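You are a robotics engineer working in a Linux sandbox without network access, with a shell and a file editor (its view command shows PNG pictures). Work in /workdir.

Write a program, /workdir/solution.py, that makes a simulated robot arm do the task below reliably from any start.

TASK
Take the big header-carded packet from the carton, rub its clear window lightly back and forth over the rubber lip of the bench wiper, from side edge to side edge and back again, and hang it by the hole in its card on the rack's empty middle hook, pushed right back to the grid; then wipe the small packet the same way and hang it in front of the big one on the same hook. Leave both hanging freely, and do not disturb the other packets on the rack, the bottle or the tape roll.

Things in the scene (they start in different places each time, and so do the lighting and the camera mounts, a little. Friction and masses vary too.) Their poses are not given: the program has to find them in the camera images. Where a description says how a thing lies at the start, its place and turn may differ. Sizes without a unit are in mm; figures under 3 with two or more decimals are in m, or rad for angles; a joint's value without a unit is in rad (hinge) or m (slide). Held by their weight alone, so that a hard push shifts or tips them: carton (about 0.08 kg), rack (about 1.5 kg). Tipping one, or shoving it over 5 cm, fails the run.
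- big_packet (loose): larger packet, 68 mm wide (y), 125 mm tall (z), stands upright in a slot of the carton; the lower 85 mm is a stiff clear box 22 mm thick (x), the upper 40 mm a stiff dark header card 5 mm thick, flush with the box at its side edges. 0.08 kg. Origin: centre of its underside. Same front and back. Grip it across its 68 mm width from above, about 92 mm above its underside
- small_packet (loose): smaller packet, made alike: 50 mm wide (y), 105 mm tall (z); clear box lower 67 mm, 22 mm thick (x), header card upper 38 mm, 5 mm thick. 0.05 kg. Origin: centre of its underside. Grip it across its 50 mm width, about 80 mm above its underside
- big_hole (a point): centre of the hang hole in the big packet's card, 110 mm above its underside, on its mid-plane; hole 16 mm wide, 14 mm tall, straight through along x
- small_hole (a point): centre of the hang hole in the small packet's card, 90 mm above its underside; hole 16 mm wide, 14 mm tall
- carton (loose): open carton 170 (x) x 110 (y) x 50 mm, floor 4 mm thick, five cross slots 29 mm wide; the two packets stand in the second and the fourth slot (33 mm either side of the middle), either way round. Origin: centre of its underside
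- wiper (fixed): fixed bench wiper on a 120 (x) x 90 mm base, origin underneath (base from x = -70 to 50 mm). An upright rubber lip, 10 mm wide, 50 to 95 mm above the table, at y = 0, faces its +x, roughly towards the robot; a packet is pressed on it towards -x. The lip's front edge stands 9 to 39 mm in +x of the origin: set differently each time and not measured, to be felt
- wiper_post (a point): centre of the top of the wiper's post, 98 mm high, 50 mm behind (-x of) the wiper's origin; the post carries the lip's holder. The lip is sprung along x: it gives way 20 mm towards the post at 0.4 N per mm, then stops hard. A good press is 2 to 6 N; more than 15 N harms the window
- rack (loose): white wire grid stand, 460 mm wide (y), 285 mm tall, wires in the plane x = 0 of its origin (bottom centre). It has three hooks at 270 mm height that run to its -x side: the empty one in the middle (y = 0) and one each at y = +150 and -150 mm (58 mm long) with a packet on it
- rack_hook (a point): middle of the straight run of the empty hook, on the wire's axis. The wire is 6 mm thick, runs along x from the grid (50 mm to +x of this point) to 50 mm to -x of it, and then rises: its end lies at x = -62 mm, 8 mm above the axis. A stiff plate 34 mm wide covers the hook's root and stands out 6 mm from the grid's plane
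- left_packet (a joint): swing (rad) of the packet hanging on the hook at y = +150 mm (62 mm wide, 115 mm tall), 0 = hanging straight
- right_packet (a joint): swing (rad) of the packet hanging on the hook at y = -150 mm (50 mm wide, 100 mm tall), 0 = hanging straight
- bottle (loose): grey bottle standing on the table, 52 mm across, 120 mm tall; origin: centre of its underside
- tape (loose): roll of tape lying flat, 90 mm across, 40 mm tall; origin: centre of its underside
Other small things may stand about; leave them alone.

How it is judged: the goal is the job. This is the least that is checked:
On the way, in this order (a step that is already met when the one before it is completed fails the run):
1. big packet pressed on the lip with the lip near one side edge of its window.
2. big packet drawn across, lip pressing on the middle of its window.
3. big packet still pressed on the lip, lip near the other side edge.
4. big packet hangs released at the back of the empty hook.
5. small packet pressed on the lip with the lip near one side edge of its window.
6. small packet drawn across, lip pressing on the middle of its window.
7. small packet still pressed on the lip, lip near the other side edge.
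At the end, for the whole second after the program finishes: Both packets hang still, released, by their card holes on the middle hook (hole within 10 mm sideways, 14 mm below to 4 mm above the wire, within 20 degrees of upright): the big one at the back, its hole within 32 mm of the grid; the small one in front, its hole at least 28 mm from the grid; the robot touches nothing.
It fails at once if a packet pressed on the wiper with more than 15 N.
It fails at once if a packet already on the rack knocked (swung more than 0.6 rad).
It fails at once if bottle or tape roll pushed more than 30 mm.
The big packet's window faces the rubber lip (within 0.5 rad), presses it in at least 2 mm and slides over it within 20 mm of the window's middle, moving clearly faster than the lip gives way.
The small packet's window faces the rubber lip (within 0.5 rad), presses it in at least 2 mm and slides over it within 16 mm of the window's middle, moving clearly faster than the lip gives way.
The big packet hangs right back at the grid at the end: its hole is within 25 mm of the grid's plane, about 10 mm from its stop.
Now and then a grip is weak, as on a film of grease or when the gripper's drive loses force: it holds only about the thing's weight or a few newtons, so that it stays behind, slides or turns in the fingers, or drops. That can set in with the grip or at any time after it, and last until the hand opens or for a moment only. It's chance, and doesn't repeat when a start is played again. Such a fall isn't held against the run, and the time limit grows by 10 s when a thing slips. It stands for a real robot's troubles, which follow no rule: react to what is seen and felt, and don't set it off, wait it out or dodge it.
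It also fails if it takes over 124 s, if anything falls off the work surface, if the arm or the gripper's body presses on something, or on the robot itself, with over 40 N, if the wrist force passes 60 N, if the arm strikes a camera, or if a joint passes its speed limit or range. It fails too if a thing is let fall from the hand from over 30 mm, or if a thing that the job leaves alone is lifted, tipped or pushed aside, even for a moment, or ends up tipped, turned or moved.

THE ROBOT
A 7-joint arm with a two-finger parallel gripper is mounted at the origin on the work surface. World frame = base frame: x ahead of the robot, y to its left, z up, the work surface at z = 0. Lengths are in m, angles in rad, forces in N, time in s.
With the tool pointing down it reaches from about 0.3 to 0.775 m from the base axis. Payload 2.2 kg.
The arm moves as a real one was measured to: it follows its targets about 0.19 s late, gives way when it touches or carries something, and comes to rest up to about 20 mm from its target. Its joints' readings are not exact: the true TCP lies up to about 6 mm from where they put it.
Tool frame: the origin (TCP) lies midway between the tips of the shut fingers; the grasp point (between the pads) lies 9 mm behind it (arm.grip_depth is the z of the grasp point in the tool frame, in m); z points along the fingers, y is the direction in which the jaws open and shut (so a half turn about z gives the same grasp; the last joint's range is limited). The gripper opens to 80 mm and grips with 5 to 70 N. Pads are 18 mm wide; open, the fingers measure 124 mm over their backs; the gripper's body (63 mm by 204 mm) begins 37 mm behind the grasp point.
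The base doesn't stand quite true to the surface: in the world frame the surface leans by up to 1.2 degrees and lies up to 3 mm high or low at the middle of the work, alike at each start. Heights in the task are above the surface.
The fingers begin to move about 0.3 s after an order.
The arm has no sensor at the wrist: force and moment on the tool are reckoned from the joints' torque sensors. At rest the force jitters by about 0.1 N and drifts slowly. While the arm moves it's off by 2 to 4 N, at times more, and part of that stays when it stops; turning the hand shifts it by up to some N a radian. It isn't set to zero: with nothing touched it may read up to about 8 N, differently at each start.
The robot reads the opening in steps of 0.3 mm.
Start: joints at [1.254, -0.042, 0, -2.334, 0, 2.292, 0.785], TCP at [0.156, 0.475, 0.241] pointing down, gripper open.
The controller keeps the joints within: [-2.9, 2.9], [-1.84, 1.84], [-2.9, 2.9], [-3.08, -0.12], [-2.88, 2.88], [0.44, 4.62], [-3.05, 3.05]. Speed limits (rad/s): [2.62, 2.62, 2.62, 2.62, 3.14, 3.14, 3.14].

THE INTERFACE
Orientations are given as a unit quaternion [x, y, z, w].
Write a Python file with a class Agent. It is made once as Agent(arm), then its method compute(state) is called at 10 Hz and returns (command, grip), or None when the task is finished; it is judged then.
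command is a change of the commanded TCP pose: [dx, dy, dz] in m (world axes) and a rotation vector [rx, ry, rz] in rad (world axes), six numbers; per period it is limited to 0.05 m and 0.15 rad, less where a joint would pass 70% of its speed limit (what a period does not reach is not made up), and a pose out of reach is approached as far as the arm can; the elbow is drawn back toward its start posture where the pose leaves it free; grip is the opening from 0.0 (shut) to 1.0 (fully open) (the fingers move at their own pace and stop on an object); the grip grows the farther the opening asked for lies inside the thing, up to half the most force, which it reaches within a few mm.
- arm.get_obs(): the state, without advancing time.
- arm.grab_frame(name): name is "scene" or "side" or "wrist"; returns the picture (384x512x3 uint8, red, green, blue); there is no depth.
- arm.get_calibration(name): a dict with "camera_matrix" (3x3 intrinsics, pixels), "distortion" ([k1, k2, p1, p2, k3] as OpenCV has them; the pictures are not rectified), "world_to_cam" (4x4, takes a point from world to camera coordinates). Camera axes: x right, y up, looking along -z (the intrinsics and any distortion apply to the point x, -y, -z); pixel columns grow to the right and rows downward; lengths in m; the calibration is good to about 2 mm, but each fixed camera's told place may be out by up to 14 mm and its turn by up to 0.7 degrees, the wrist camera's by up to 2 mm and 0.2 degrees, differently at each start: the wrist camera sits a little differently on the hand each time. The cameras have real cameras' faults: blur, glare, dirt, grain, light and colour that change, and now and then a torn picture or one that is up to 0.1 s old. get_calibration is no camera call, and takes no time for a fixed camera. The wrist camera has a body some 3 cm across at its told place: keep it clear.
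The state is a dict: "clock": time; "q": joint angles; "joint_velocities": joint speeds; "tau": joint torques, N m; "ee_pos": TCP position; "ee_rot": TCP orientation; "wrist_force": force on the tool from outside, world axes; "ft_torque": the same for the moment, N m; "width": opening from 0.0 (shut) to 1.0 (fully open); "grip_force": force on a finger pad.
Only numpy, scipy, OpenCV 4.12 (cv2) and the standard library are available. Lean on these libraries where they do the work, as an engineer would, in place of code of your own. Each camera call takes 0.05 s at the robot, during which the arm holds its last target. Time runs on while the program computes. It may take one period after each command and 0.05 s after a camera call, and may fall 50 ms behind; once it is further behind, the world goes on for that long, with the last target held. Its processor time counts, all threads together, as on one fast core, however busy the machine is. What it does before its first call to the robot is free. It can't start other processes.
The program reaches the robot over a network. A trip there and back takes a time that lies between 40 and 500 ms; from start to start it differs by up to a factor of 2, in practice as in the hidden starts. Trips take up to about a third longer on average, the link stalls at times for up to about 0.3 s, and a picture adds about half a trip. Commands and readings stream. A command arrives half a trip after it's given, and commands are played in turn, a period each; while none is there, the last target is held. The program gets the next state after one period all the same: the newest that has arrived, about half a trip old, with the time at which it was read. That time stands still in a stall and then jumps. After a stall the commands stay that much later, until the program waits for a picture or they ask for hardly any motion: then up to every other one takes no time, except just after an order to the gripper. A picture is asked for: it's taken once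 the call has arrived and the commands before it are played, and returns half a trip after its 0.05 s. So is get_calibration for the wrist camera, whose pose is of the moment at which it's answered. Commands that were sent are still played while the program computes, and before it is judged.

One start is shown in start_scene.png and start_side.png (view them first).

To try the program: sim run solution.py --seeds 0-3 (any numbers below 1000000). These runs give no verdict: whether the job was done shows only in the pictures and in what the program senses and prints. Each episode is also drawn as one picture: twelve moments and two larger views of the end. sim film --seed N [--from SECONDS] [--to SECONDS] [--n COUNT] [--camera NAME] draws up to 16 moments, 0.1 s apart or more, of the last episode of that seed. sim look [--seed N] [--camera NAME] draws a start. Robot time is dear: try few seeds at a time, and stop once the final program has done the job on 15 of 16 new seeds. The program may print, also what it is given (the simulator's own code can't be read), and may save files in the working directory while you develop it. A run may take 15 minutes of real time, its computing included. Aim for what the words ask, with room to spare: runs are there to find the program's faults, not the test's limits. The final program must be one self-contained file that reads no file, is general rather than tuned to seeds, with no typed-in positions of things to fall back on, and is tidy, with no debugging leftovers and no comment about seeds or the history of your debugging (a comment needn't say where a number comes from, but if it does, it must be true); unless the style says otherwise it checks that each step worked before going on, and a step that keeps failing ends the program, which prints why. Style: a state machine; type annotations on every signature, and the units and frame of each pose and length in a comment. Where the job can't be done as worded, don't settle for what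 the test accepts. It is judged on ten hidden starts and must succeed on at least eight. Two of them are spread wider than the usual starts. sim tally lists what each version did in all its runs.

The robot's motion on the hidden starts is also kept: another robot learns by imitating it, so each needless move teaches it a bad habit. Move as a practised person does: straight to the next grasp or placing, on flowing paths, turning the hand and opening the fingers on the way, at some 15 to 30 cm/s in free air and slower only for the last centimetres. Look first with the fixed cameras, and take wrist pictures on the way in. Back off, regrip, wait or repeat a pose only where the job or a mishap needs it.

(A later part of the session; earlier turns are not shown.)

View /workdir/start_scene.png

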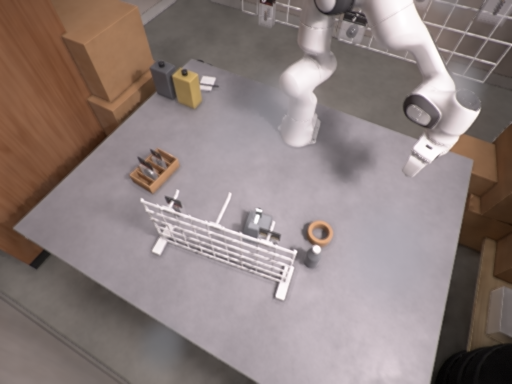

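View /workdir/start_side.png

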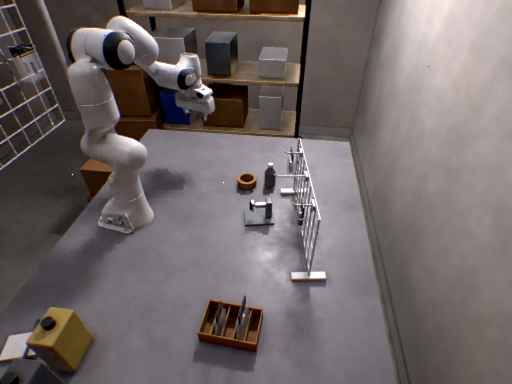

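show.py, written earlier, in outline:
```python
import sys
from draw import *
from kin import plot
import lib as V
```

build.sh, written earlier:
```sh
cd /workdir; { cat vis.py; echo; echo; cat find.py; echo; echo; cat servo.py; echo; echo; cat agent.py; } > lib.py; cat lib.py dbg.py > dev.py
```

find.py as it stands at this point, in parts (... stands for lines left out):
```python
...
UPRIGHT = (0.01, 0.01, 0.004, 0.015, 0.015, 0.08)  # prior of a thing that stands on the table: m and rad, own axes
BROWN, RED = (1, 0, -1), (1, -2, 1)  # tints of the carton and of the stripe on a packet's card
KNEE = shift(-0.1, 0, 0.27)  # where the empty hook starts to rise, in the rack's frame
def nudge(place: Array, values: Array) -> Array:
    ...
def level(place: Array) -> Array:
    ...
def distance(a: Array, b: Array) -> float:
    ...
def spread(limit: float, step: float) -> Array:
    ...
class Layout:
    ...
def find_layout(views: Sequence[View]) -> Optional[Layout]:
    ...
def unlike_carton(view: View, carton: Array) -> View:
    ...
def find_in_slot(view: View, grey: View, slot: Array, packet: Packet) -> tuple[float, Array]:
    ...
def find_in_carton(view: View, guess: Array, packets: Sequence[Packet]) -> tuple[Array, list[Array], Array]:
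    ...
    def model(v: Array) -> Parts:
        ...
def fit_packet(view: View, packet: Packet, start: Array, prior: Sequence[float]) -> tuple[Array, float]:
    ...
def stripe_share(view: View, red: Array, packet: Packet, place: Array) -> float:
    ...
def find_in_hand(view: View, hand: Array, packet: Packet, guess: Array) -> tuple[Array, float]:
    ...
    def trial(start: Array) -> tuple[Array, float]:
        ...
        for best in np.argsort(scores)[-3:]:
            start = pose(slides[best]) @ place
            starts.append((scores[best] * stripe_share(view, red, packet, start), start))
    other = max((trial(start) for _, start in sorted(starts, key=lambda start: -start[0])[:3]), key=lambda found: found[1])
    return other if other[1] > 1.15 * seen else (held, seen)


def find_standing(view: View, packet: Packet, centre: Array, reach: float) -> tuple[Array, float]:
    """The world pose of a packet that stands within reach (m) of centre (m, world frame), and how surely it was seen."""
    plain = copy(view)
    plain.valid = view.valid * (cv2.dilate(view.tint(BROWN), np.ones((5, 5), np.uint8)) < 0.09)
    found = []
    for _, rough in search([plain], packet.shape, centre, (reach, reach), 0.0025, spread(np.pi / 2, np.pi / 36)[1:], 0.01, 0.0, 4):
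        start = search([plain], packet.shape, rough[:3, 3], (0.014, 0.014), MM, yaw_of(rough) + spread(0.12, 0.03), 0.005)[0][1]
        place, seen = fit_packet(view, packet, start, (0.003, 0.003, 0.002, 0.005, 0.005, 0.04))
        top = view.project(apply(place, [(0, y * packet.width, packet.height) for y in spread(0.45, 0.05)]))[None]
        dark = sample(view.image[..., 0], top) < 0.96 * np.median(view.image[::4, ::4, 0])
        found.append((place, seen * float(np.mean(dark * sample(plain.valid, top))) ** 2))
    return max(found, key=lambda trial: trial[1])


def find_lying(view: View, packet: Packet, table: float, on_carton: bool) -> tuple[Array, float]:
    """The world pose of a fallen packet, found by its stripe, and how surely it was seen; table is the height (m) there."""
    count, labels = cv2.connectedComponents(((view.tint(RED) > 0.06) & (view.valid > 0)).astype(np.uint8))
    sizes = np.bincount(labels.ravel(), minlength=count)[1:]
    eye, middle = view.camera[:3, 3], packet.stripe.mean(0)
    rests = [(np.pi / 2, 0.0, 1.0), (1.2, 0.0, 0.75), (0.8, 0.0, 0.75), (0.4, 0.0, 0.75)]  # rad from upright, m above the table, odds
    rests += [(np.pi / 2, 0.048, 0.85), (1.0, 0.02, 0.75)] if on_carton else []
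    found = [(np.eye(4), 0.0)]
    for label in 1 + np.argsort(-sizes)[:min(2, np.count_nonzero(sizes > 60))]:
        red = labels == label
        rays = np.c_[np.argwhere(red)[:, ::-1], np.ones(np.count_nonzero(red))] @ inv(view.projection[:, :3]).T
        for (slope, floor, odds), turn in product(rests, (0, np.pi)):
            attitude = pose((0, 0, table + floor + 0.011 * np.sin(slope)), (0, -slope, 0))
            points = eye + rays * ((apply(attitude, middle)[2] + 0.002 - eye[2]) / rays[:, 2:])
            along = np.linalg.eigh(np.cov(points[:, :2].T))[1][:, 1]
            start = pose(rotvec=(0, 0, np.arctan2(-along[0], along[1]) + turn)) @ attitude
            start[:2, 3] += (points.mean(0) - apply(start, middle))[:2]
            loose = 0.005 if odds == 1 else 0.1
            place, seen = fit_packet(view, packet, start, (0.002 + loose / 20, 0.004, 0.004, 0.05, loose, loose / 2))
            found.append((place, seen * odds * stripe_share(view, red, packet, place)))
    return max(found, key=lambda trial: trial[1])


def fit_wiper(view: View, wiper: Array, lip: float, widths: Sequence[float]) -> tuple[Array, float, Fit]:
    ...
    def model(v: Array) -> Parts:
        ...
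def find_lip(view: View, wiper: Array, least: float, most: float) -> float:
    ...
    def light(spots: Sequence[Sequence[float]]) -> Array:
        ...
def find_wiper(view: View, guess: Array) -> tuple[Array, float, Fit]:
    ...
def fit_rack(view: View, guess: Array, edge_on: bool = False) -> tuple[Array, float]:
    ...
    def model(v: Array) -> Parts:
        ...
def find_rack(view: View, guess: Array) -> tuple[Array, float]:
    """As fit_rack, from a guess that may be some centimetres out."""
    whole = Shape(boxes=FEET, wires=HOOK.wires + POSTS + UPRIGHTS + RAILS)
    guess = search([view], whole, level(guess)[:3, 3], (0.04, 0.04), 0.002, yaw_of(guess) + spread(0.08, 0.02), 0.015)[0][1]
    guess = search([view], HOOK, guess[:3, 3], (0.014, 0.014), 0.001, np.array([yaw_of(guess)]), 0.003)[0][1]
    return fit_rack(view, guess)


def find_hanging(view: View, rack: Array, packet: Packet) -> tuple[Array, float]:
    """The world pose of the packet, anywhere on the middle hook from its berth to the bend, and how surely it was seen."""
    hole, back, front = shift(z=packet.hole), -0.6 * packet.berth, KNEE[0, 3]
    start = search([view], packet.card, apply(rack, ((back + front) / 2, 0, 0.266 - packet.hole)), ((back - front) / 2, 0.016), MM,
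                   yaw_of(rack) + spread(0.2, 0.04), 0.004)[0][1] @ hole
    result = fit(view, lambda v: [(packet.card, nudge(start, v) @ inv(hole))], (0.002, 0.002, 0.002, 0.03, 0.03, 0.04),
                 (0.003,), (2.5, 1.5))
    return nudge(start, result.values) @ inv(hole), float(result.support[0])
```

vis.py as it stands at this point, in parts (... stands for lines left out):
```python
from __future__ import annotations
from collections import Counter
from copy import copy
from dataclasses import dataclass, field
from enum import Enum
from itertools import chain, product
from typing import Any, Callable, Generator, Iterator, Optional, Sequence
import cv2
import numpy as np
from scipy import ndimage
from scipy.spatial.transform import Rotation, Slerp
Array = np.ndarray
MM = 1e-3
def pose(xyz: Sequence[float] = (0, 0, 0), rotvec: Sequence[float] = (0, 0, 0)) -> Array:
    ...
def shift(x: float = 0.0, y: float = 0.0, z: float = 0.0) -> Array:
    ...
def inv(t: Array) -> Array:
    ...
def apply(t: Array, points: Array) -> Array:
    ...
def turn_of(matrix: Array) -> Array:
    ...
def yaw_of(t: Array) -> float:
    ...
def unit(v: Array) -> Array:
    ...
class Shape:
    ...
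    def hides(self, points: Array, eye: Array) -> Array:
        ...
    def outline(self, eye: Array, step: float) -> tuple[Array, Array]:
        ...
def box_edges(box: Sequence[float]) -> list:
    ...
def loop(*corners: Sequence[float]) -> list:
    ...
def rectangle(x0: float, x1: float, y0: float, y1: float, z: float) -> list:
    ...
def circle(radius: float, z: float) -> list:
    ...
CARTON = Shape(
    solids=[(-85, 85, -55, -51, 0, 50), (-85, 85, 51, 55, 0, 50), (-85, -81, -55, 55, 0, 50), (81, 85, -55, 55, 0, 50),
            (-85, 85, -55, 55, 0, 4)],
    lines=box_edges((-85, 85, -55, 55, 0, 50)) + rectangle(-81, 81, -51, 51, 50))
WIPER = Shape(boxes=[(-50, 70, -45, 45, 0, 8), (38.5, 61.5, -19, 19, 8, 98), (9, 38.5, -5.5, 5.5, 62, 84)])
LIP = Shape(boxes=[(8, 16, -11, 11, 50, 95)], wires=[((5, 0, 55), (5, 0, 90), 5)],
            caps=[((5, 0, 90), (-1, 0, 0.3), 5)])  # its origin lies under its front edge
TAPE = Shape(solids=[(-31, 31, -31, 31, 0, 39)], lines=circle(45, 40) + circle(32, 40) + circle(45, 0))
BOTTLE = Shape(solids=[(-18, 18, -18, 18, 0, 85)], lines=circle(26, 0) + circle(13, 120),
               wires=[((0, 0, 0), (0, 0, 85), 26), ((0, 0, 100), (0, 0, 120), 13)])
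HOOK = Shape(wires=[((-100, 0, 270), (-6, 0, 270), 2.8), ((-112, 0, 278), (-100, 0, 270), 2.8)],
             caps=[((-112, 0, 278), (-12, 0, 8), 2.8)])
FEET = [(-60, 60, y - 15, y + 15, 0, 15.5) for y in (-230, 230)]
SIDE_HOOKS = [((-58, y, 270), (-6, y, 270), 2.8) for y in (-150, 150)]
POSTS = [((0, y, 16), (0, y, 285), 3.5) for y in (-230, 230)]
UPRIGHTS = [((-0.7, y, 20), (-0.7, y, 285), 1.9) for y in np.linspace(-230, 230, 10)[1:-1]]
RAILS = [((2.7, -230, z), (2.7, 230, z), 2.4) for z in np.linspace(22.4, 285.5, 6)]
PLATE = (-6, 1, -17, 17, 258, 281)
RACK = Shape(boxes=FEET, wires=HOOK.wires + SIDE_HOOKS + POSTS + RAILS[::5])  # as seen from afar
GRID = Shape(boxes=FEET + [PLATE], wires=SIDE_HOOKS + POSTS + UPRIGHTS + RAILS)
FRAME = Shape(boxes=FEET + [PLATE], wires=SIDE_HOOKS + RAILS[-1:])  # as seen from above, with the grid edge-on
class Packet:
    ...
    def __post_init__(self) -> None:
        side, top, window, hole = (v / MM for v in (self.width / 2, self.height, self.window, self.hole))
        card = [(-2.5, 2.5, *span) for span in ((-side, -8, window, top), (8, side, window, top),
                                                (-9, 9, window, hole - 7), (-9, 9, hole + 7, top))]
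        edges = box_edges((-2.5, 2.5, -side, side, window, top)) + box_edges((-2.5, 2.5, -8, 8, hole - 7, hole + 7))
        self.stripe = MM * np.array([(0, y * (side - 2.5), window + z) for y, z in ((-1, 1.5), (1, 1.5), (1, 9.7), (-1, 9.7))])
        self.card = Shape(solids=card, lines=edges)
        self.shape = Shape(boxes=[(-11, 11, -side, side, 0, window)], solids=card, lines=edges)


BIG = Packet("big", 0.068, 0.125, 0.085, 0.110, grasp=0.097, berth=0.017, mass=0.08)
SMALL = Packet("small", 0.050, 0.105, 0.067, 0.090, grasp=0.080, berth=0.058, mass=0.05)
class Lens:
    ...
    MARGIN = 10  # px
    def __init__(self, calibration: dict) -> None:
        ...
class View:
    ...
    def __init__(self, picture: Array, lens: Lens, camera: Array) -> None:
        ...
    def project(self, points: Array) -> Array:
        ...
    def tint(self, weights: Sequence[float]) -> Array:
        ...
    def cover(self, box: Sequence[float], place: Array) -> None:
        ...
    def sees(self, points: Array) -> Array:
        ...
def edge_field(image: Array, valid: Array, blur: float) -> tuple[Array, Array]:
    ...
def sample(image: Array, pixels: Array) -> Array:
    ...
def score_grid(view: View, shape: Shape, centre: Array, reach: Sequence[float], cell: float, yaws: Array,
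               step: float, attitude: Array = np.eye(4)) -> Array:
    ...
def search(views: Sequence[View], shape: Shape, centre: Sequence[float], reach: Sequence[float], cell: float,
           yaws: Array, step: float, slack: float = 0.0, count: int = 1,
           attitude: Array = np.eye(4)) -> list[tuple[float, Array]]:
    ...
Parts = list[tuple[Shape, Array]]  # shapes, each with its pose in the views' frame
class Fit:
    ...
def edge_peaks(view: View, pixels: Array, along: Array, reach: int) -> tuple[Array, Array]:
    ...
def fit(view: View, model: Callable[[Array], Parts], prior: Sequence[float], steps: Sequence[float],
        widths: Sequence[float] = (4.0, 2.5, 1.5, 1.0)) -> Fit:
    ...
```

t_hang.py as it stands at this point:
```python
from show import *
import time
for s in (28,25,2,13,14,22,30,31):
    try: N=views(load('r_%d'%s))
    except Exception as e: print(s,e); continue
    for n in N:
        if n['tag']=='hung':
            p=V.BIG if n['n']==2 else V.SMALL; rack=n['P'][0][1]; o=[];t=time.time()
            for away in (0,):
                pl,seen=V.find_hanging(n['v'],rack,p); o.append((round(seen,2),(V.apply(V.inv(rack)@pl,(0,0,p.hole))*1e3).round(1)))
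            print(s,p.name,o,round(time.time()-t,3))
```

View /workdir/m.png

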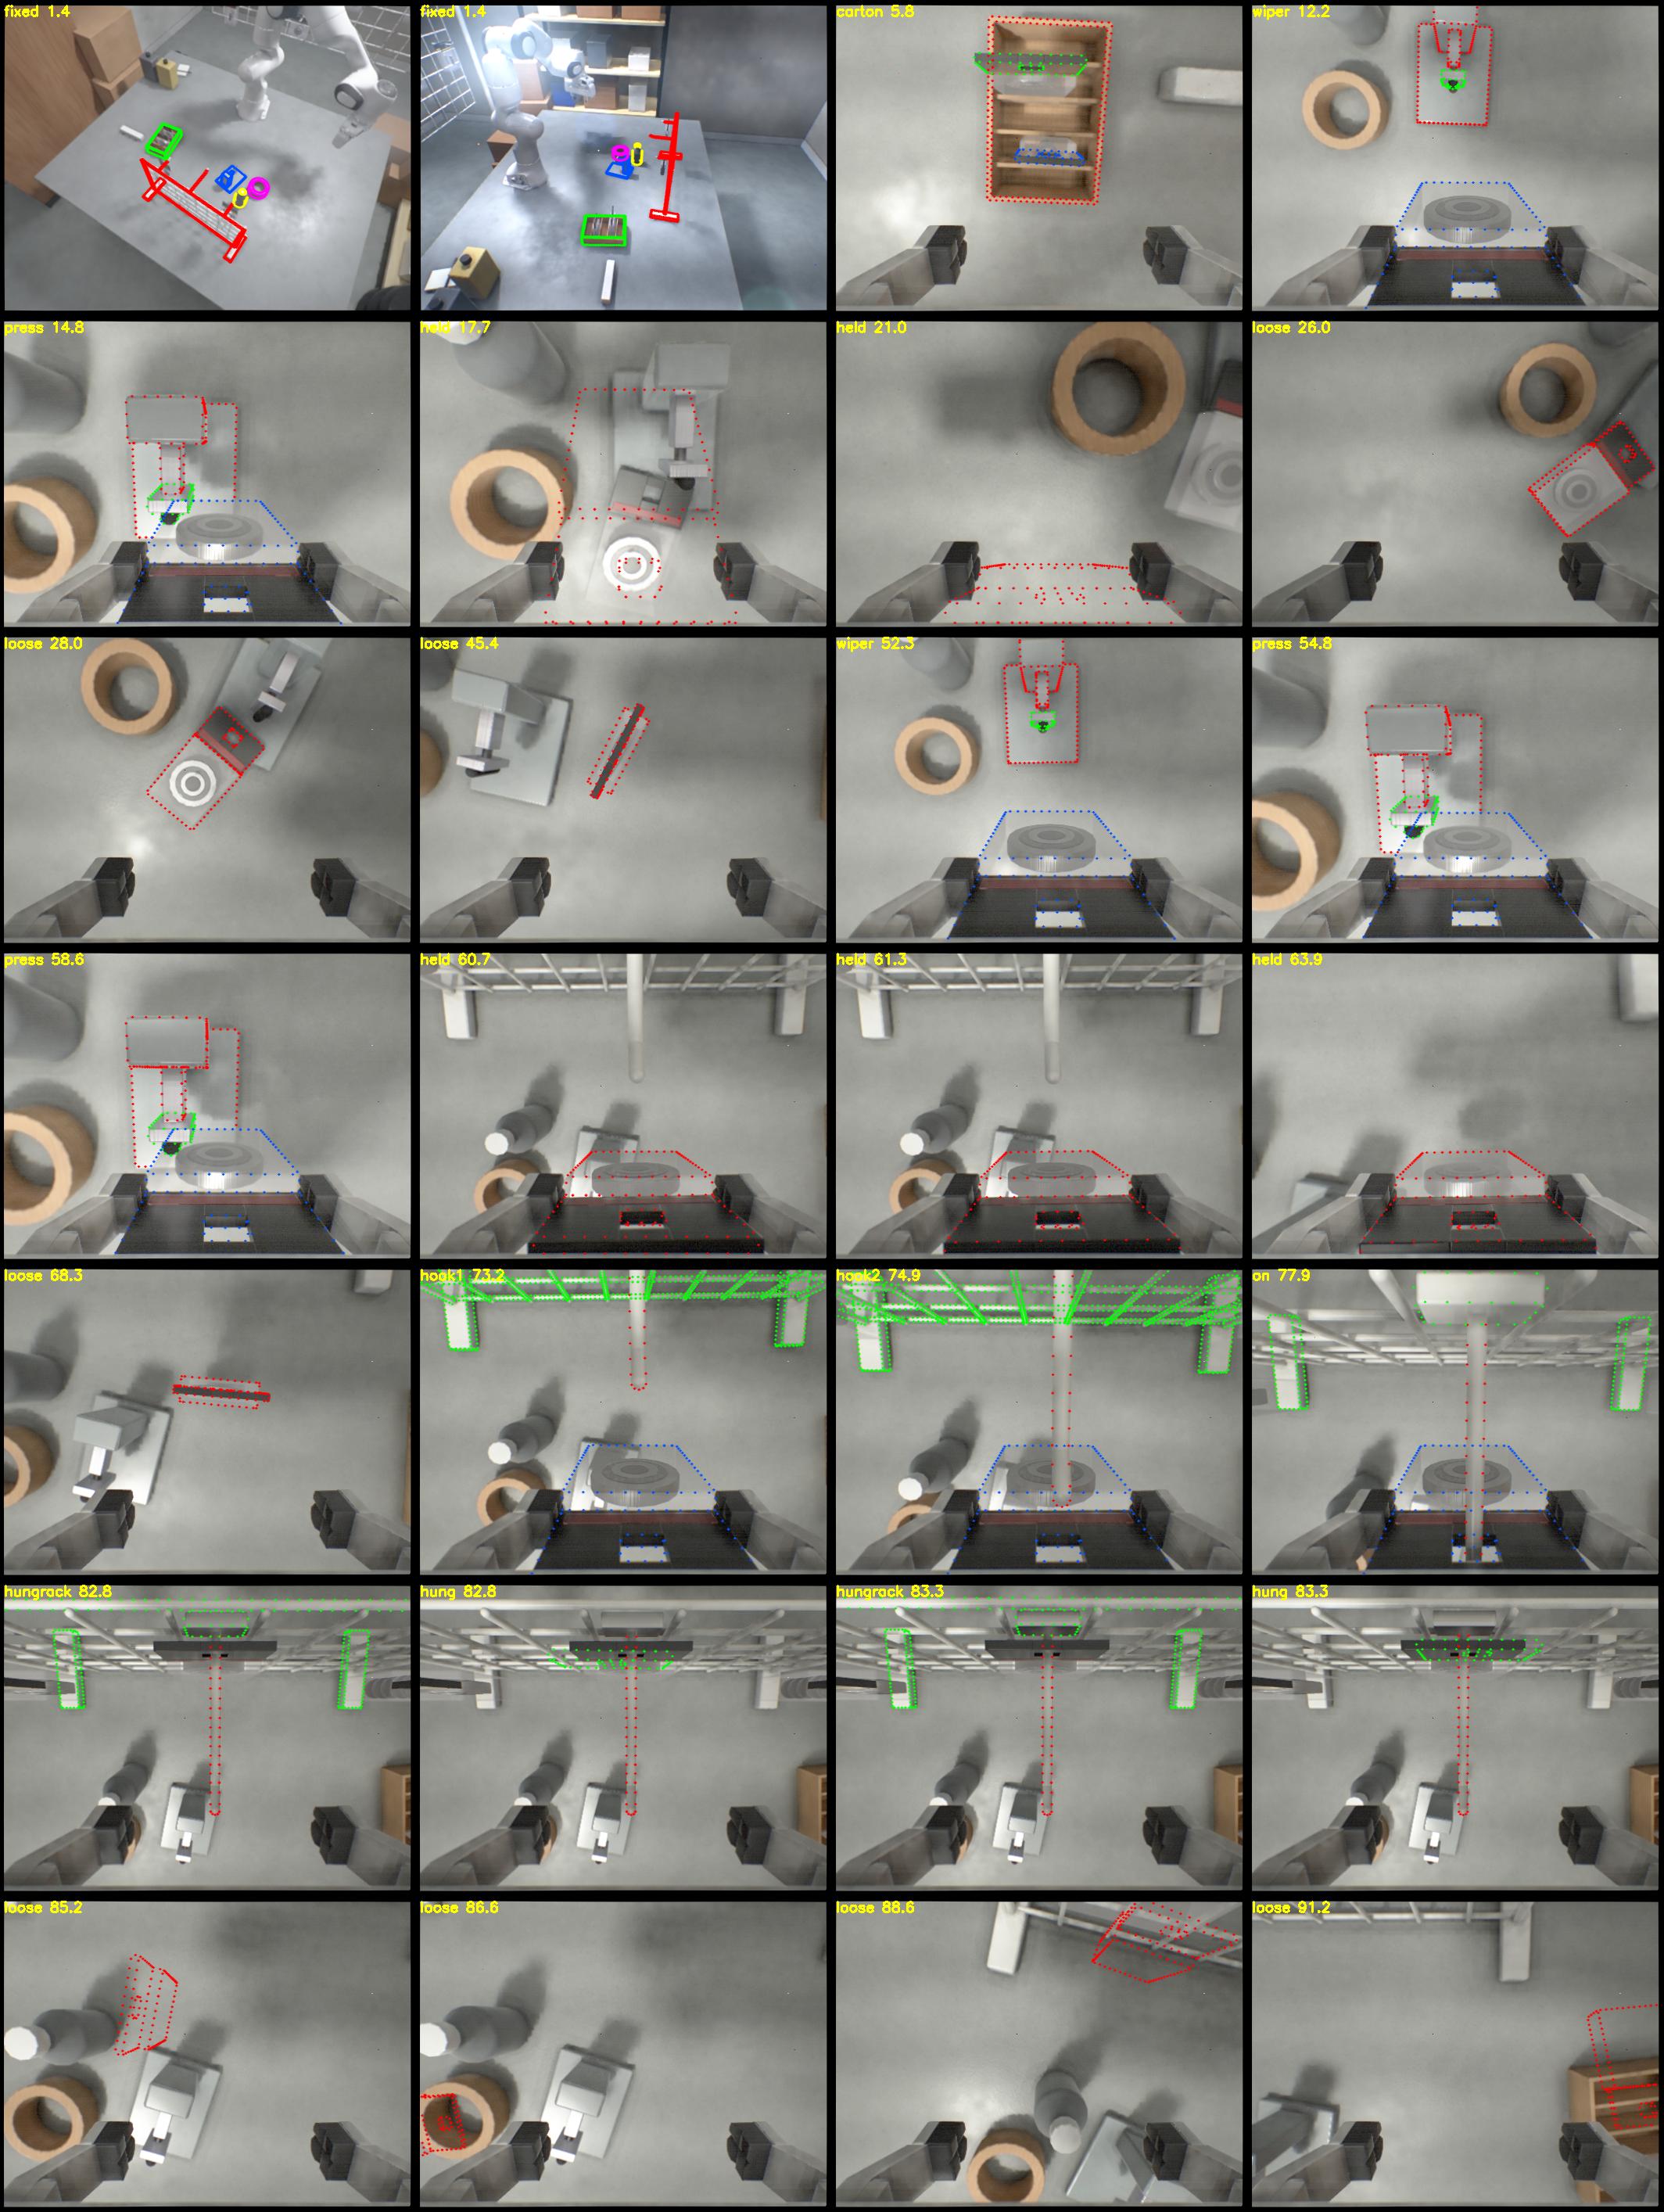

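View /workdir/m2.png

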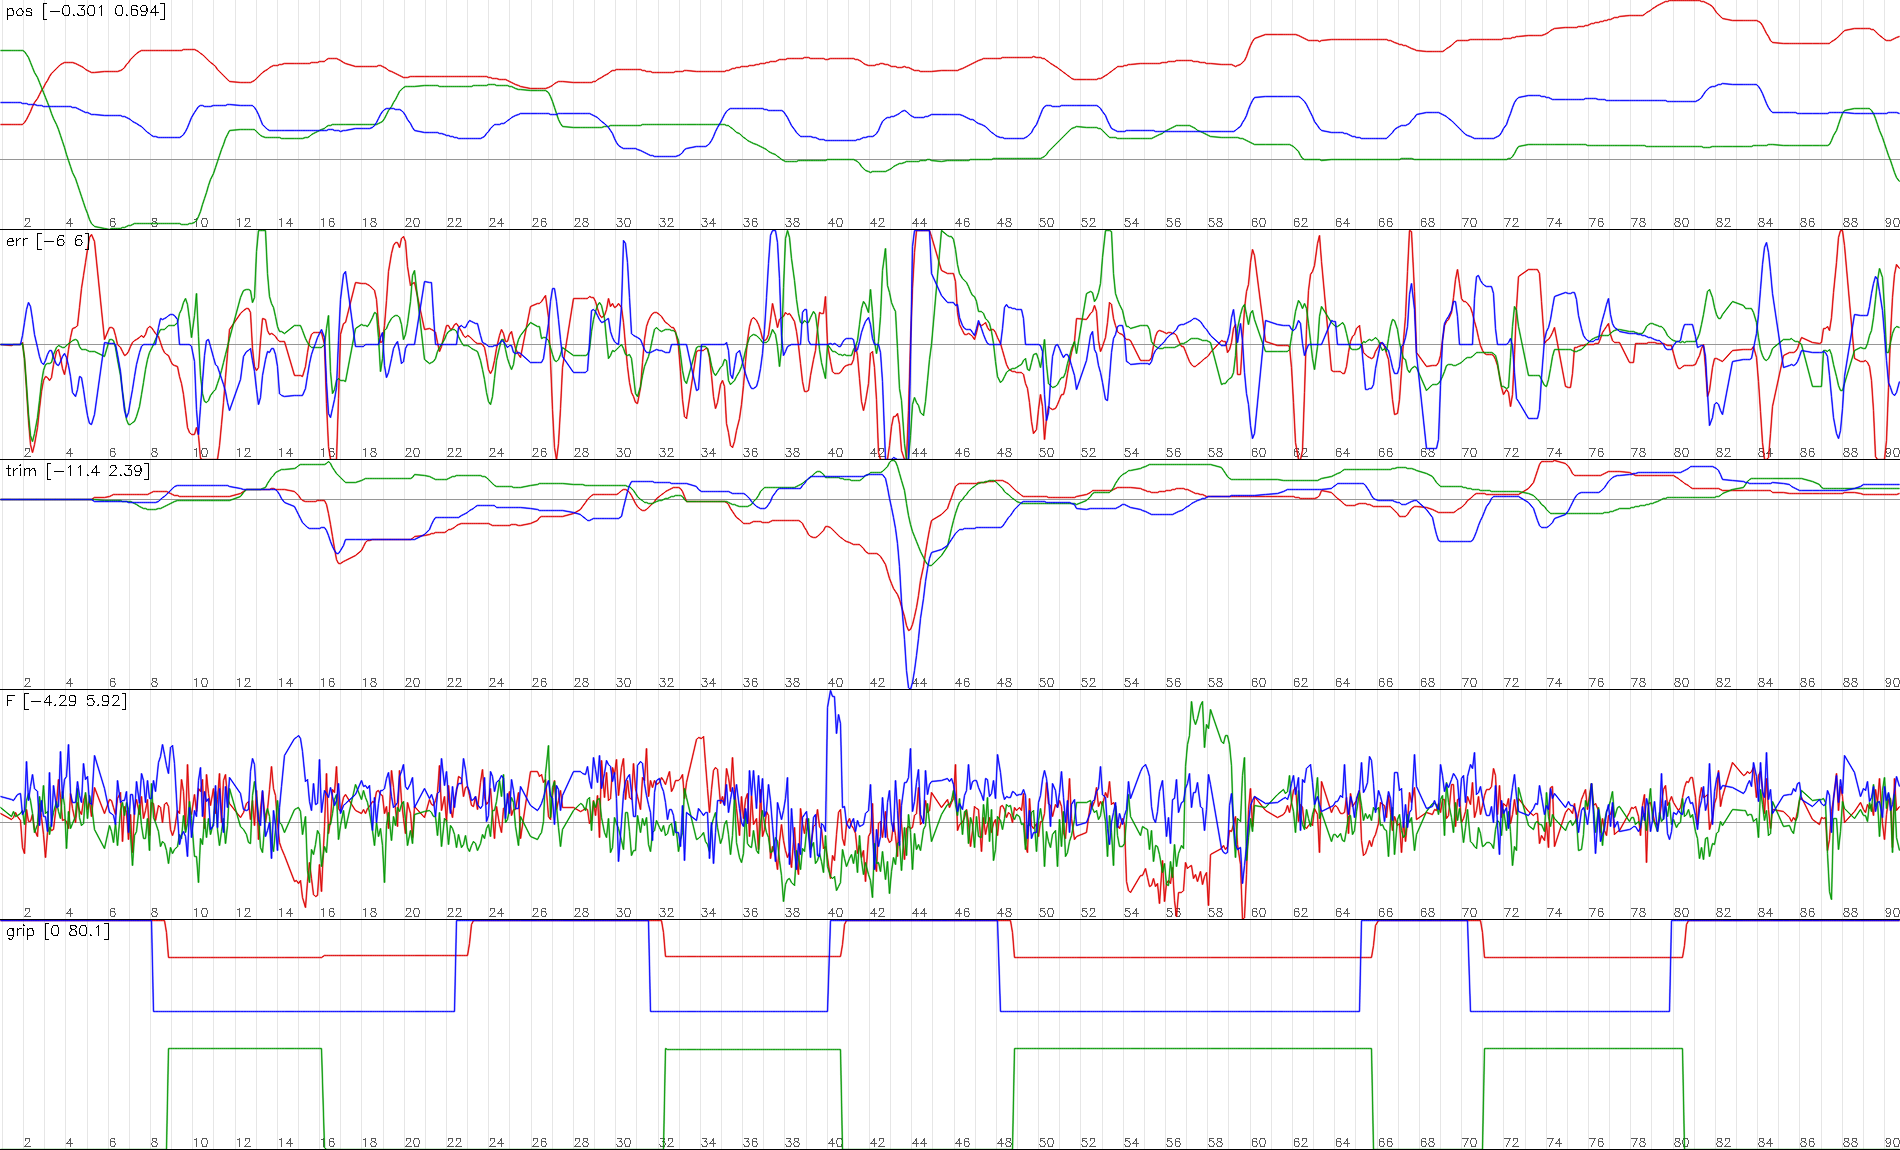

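```bash
cd /workdir && sim film --seed 33 --from 58.6 --to 60.1 --n 16 --camera wrist
```

View /workdir/pics/part_10_33.png

```text
picture: /workdir/pics/part_10_33.png
```

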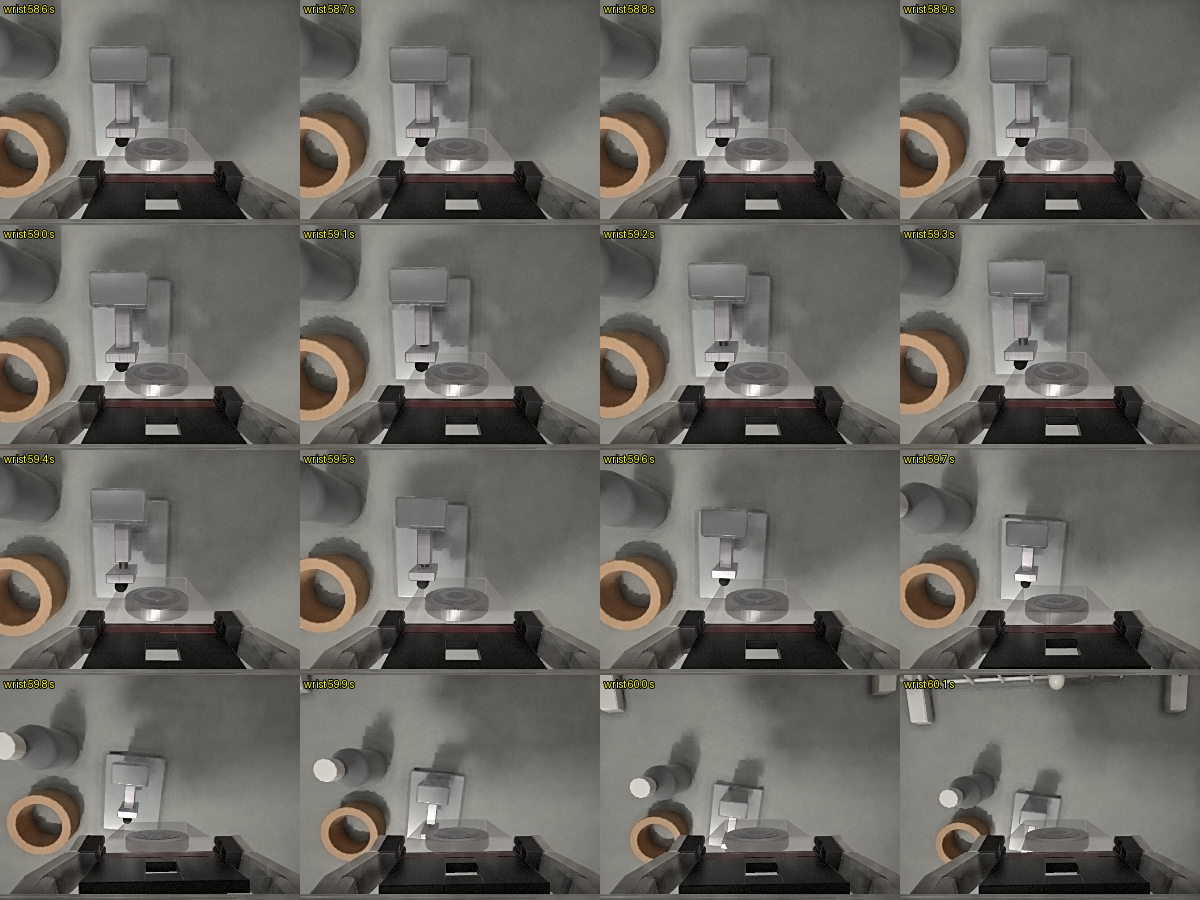

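```bash
cd /workdir && python3 - <<'E'
def rep(a,b,n=1):
    global s
    assert s.count(a)>=1,a
    s=s.replace(a,b,n)
def cut(a,b,new):
    global s
    i=s.index(a); j=s.index(b,i) if b else len(s)
    s=s[:i]+new+s[j:]
s=open('find.py').read()
cut('def find_standing','def find_lying','''def dark_share(view: View, points: Array) -> float:
    """The share of points (m, world frame) that are seen, and look darker than most of the picture."""
    pixels = view.project(points)[None]
    return float(np.mean(sample(view.valid, pixels) * (sample(view.image[..., 0], pixels) < 0.96 * np.median(view.image[::4, ::4, 0]))))


def find_on_edge(view: View, packet: Packet, centre: Array, reach: float) -> tuple[Array, float]:
    """The world pose of a packet that stands, or lies on its side edge, within reach (m) of centre (m, world frame),
    and how surely it was seen."""
    plain = copy(view)
    plain.valid = view.valid * (cv2.dilate(view.tint(BROWN), np.ones((5, 5), np.uint8)) < 0.09)
    on_side = pose((0, packet.height / 2, packet.width / 2), (np.pi / 2, 0, 0))
    found = []
    for attitude, turn, rim in ((np.eye(4), np.pi / 2, packet.top), (on_side, np.pi, packet.flank)):
        prior = abs(np.array([(0.003, 0.003, 0.002), (0.005, 0.005, 0.04)]) @ attitude[:3, :3]).ravel()
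        yaws = spread(turn, np.pi / 36)[1:]
        for _, rough in search([plain], packet.shape, centre, (reach, reach), 0.0025, yaws, 0.01, 0.0, 5, attitude):
            foot = rough @ inv(attitude)
            start = search([plain], packet.shape, foot[:3, 3], (0.014, 0.014), MM, yaw_of(foot) + spread(0.12, 0.03), 0.005,
                           attitude=attitude)[0][1]
            place, seen = fit_packet(view, packet, start, prior)
            found.append((place, seen * dark_share(plain, apply(place, rim)) ** 2))
    return max(found, key=lambda trial: trial[1])


''')
cut('def find_hanging',None,'''def find_hanging(view: View, rack: Array, packet: Packet) -> tuple[Array, float]:
    """The world pose of the packet, anywhere on the middle hook from its berth to the bend, and how surely it was seen."""
    hole, back, front = shift(z=packet.hole), -0.6 * packet.berth, KNEE[0, 3]
    found = []
    for _, rough in search([view], packet.card, apply(rack, ((back + front) / 2, 0, 0.266 - packet.hole)), ((back - front) / 2, 0.008),
                           MM, yaw_of(rack) + spread(0.2, 0.04), 0.004, count=8):
        start = rough @ hole
        result = fit(view, lambda v: [(packet.card, nudge(start, v) @ inv(hole))], (0.002, 0.002, 0.002, 0.03, 0.03, 0.04),
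                     (0.003,), (2.5, 1.5))
        place = nudge(start, result.values) @ inv(hole)
        found.append((place, result.support[0] * dark_share(view, apply(place, packet.top)) ** 2))
    return max(found, key=lambda trial: trial[1])
''')
open('find.py','w').write(s)
s=open('vis.py').read()
rep('''        self.card = Shape(''','''        self.top = MM * np.linspace((0, 2 - side, top), (0, side - 2, top), 20)  # points on the card's edges
        self.flank = MM * np.linspace((0, side, window + 2), (0, side, top - 2), 20)
        self.card = Shape(''')
open('vis.py','w').write(s)
E
sed -i 's/find_standing/find_on_edge/' agent.py; sh build.sh; sed -i 's/(28,25,2,13,14,22,30,31)/(28,25,2,13,14,22,30,31,32,33)/' t_hang.py; python3 t_hang.py
cat > t_edge.py <<'E'
from show import *
import time
ims=[]
for s in map(int,sys.argv[1:]):
    for n in views(load('r_%d'%s)):
        if n['tag']=='loose':
            p=V.BIG if n['n']==2 else V.SMALL;t=time.time();v=n['v']
            for side in (-1,1): v.cover((-14,14,side*33,side*70,-11,50),n['hand'])
            pl,seen=V.find_on_edge(v,p,n['extra'][6:9],.14);t=time.time()-t
            pl2,seen2=V.find_lying(v,p,n['extra'][8],False)
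            print(s,round(n['t'],1),round(seen,2),pl[:3,3].round(3),pl[:3,2].round(2),'lying',round(seen2,2),round(t,2))
            im=draw(V,v,[(p.shape,pl if seen>seen2 else pl2)],1,.006);cv2.putText(im,'%d %.1f %.2f'%(s,n['t'],max(seen,seen2)),(5,20),0,.6,(255,255,0),2);ims.append(im)
save(tile(ims,4))
E
python3 t_edge.py 32 33
```

View /workdir/m.png

```text
28 big [(np.float64(0.35), array([-21.7,   1.2, 266.4]))] 0.041
28 small [(np.float64(0.72), array([-57.9,   0.7, 265. ]))] 0.036
25 big [(np.float64(0.51), array([-22.2,  11.4, 265.7]))] 0.038
25 small [(np.float64(0.85), array([-58.9,  -0.4, 264.7]))] 0.036
2 big [(np.float64(0.79), array([-16. ,  -0.1, 264.3]))] 0.039
2 small [(np.float64(0.78), array([-58.4,  -0.2, 264.2]))] 0.036
13 big [(np.float64(0.74), array([-18.5,   3.8, 269.7]))] 0.041
13 small [(np.float64(0.84), array([-58.7,   0.1, 264. ]))] 0.035
14 big [(np.float64(0.85), array([-13.9,   1.9, 265.5]))] 0.036
14 small [(np.float64(0.75), array([-58.2,   1.3, 267.1]))] 0.031
22 big [(np.float64(0.82), array([-14.2,   1.4, 265.8]))] 0.036
22 small [(np.float64(0.8), array([-60. ,   0.3, 265.5]))] 0.032
30 big [(np.float64(0.43), array([-22.4,  -5.6, 267.3]))] 0.037
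31 big [(np.float64(0.52), array([-13.1,   2. , 265.6]))] 0.036
31 small [(np.float64(0.29), array([-56.4,  -7.6, 266.2]))] 0.031
32 big [(np.float64(0.78), array([-17.5,   1. , 264.7]))] 0.039
33 big [(np.float64(0.86), array([-15.8,   0.4, 264.2]))] 0.038
33 big [(np.float64(0.66), array([-15.9,  -5.6, 265.3]))] 0.037
32 13.9 0.18 [ 0.616 -0.096 -0.002] [-0.  0.  1.] lying 0.0 0.37
32 16.5 0.24 [ 0.542 -0.449 -0.001] [0. 0. 1.] lying 0.4 0.34
32 59.5 0.57 [ 0.484 -0.072  0.023] [-0.26  0.96 -0.  ] lying 0.0 0.3
32 66.7 0.63 [ 0.485 -0.071  0.022] [-0.27  0.96 -0.  ] lying 0.0 0.29
32 73.9 0.61 [ 0.485 -0.071  0.02 ] [-0.27  0.96 -0.  ] lying 0.0 0.29
32 81.1 0.61 [ 0.485 -0.072  0.021] [-0.26  0.96 -0.  ] lying 0.0 0.28
33 26.0 0.2 [0.402 0.315 0.001] [-0. -0.  1.] lying 0.63 0.32
33 28.0 0.34 [0.351 0.162 0.035] [0.95 0.31 0.  ] lying 0.64 0.33
33 45.4 0.78 [ 0.442  0.003 -0.002] [ 0. -0.  1.] lying 0.0 0.32
33 68.3 0.79 [ 0.522  0.    -0.002] [ 0. -0.  1.] lying 0.0 0.33
33 85.2 0.28 [0.647 0.19  0.035] [-1.   -0.03  0.  ] lying 0.0 0.36
33 86.6 0.06 [0.522 0.171 0.001] [-0. -0.  1.] lying 0.32 0.37
33 88.6 0.34 [0.59  0.11  0.036] [-0.57  0.82 -0.  ] lying 0.0 0.37
33 91.2 0.14 [ 0.647 -0.166  0.001] [-0.  0.  1.] lying 0.25 0.35
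```

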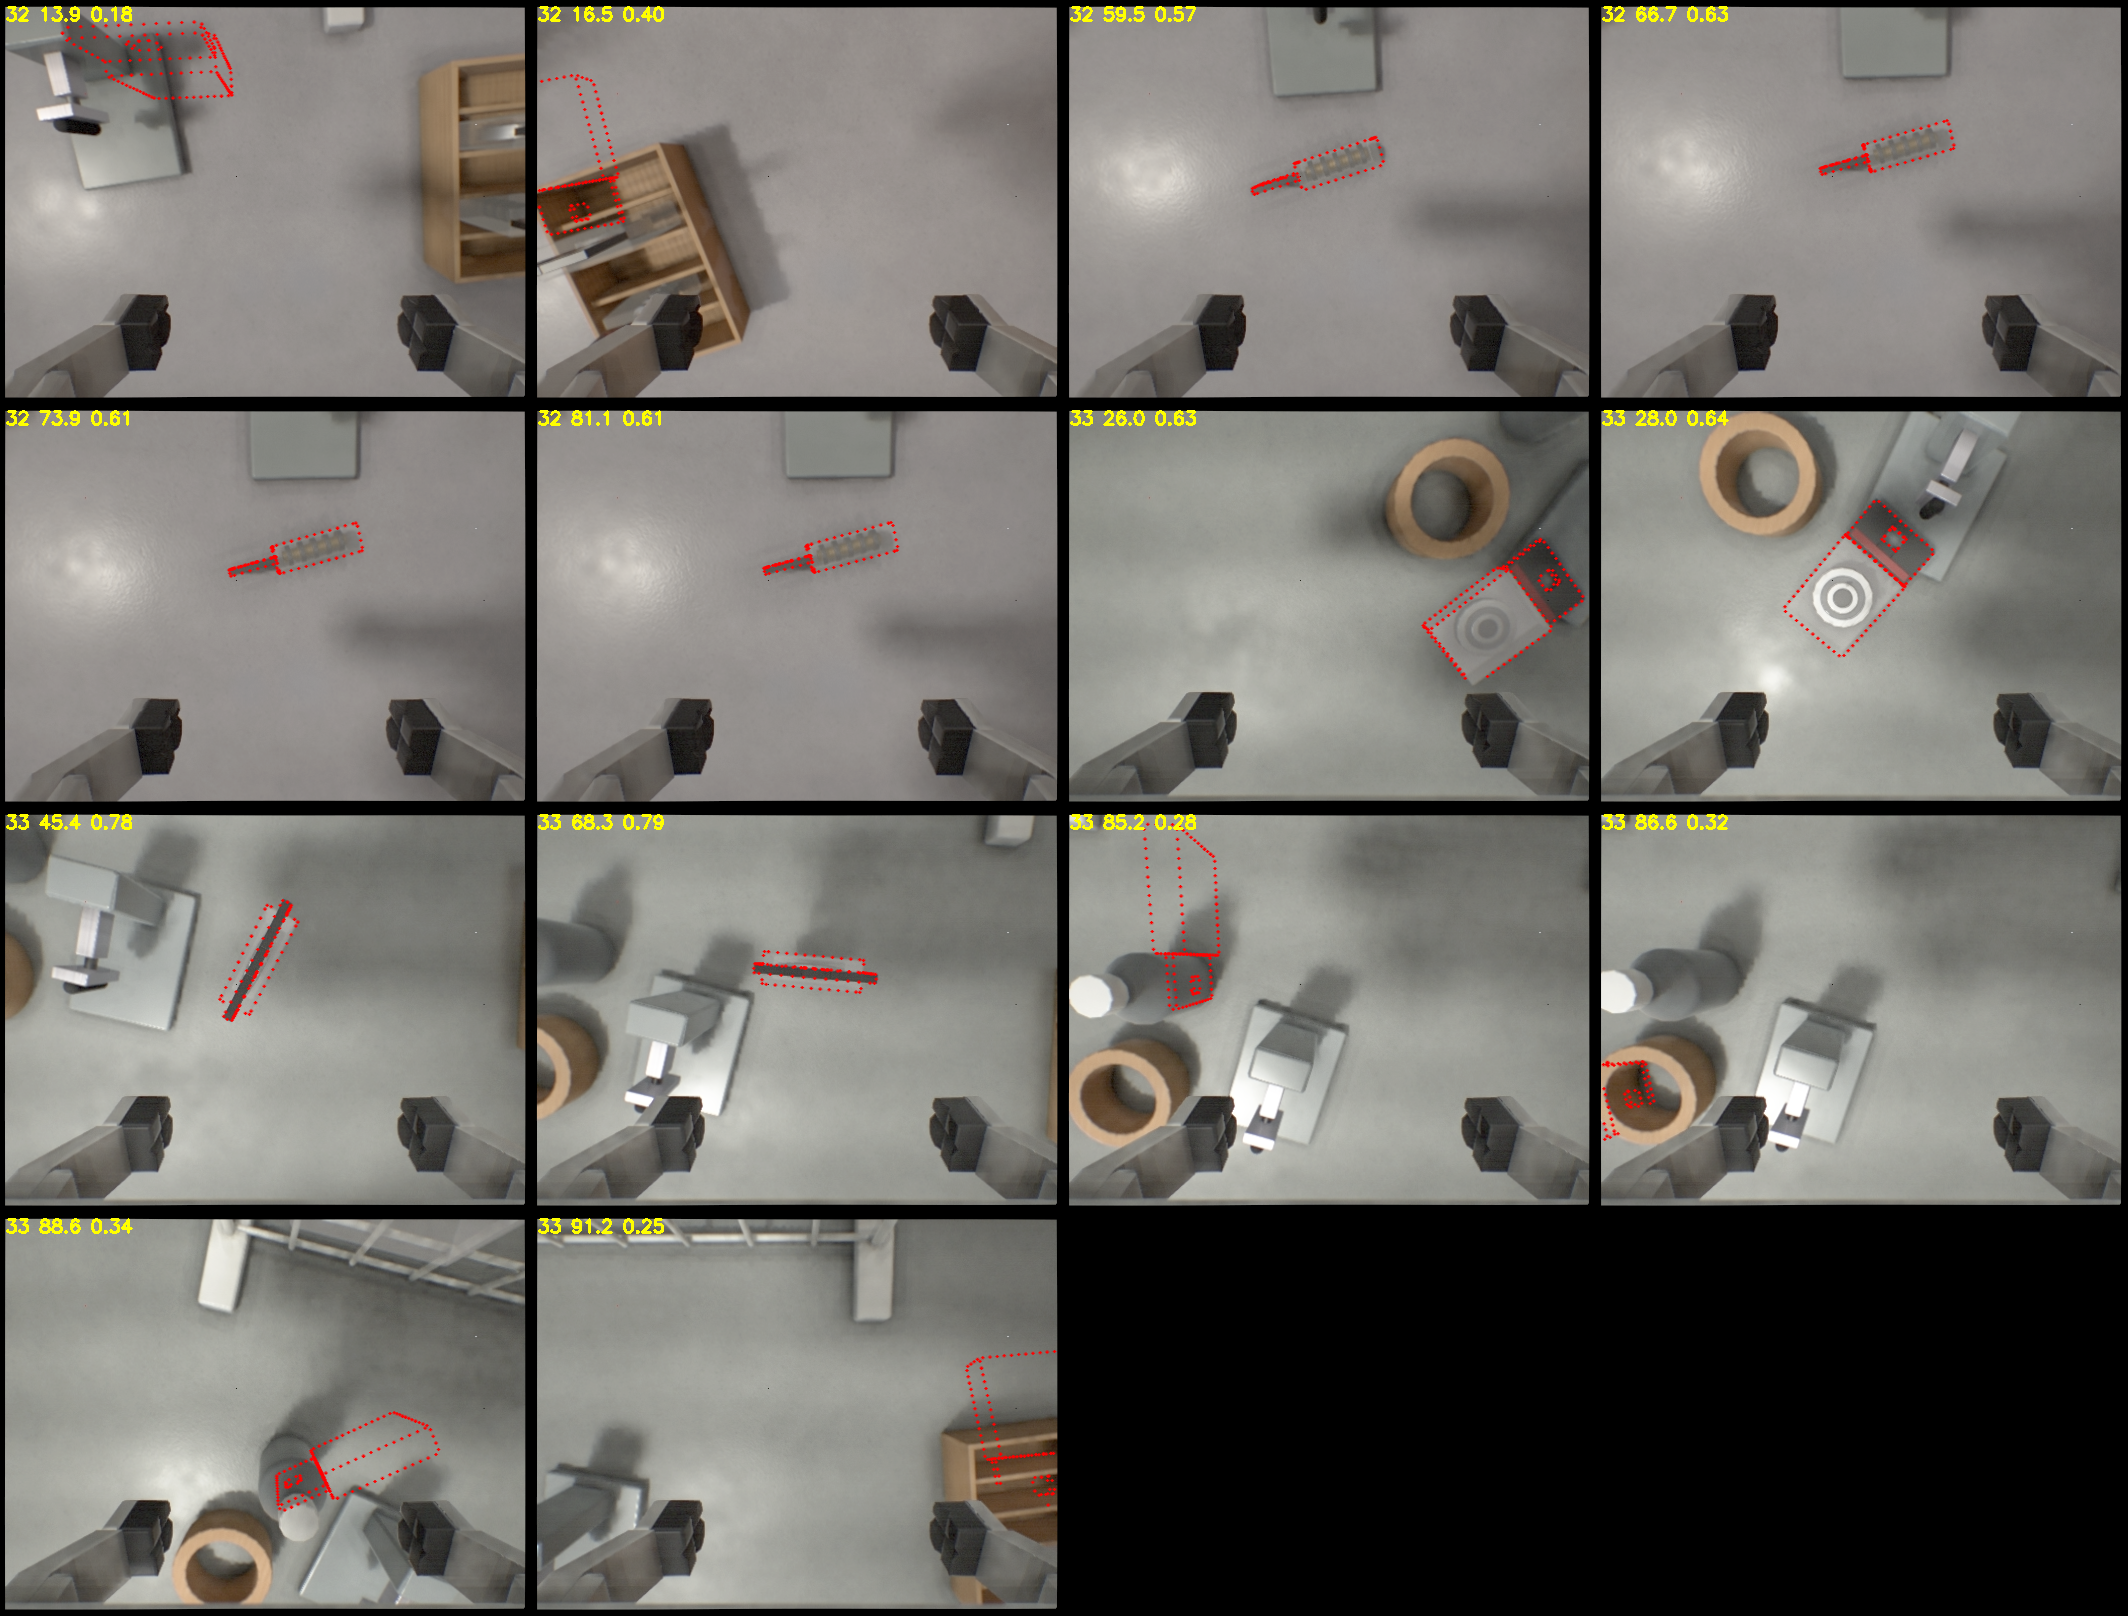

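```bash
cd /workdir && python3 - <<'E'
def rep(a,b,n=1):
    global s
    assert s.count(a)>=1,a
    s=s.replace(a,b,n)
def cut(a,b,new):
    global s
    i=s.index(a); j=s.index(b,i) if b else len(s)
    s=s[:i]+new+s[j:]
s=open('find.py').read()
cut('def find_hanging',None,'''def find_hanging(view: View, rack: Array, packet: Packet) -> tuple[Array, float]:
    """The world pose of the packet on the middle hook, found by its card's dark top, and how surely it was seen."""
    hole, eye = shift(z=packet.hole), apply(inv(rack), view.camera[:3, 3])
    spots = np.array(list(product(np.arange(KNEE[0, 3], -0.6 * packet.berth, MM), spread(0.008, MM), spread(0.24, 0.06))))
    x, y, yaw = spots.T[..., None]

    def light(points: Array, beyond: float) -> Array:
        """Mean brightness at points on the card (m, packet's frame), moved beyond m along the hook away from the camera."""
        xs = x - yaw * points[:, 1] + beyond * np.sign(x - eye[0])
        places = np.stack(np.broadcast_arrays(xs, y + points[:, 1], 0.265 - packet.hole + points[:, 2]), -1)
        return sample(view.image[..., 0], view.project(apply(rack, places))).mean(1)

    ends = packet.top[[0, -1]] + ((0, -0.004, 0), (0, 0.004, 0))
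    contrast = light(packet.top, 0.0037) + 0.3 * light(ends, 0.0) - light(packet.top, 0.0013) - light(packet.top, -0.0013)
    best = spots[contrast.argmax()]
    start = rack @ pose((*best[:2], 0.265), (0, 0, best[2]))
    result = fit(view, lambda v: [(packet.card, nudge(start, v) @ inv(hole))], (0.002, 0.002, 0.002, 0.03, 0.03, 0.04),
                 (0.003,), (2.5, 1.5))
    place = nudge(start, result.values) @ inv(hole)
    return place, float(result.support[0]) * dark_share(view, apply(place, packet.top))
''')
open('find.py','w').write(s)
E
sh build.sh; python3 t_hang.py
```

```text
28 big [(0.76, array([-16.4,   0.5, 264.4]))] 0.066
28 small [(0.71, array([-57.9,   0.7, 264.7]))] 0.046
25 big [(0.84, array([-17.3,   0.2, 264.5]))] 0.05
25 small [(0.85, array([-58.9,  -0.4, 264.6]))] 0.032
2 big [(0.78, array([-16. ,  -0. , 264.1]))] 0.049
2 small [(0.8, array([-58.4,  -0.2, 263.8]))] 0.036
13 big [(0.78, array([-17.5,   0.6, 264.3]))] 0.047
13 small [(0.84, array([-58.6,   0.1, 263.8]))] 0.037
14 big [(0.83, array([-13.8,   2. , 265.8]))] 0.045
14 small [(0.83, array([-57.9,   2.1, 264.8]))] 0.032
22 big [(0.81, array([-14. ,   1.2, 265.9]))] 0.046
22 small [(0.8, array([-60. ,   0.2, 265.1]))] 0.039
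30 big [(0.77, array([-16.7,   0.5, 264.1]))] 0.047
31 big [(0.65, array([-13.1,   1.9, 265.5]))] 0.046
31 small [(0.64, array([-56.4,   0.3, 263.9]))] 0.038
32 big [(0.79, array([-17.5,   1. , 264.4]))] 0.045
33 big [(0.87, array([-15.8,   0.4, 264. ]))] 0.048
33 big [(0.84, array([-15.7,   0.4, 264. ]))] 0.05
```

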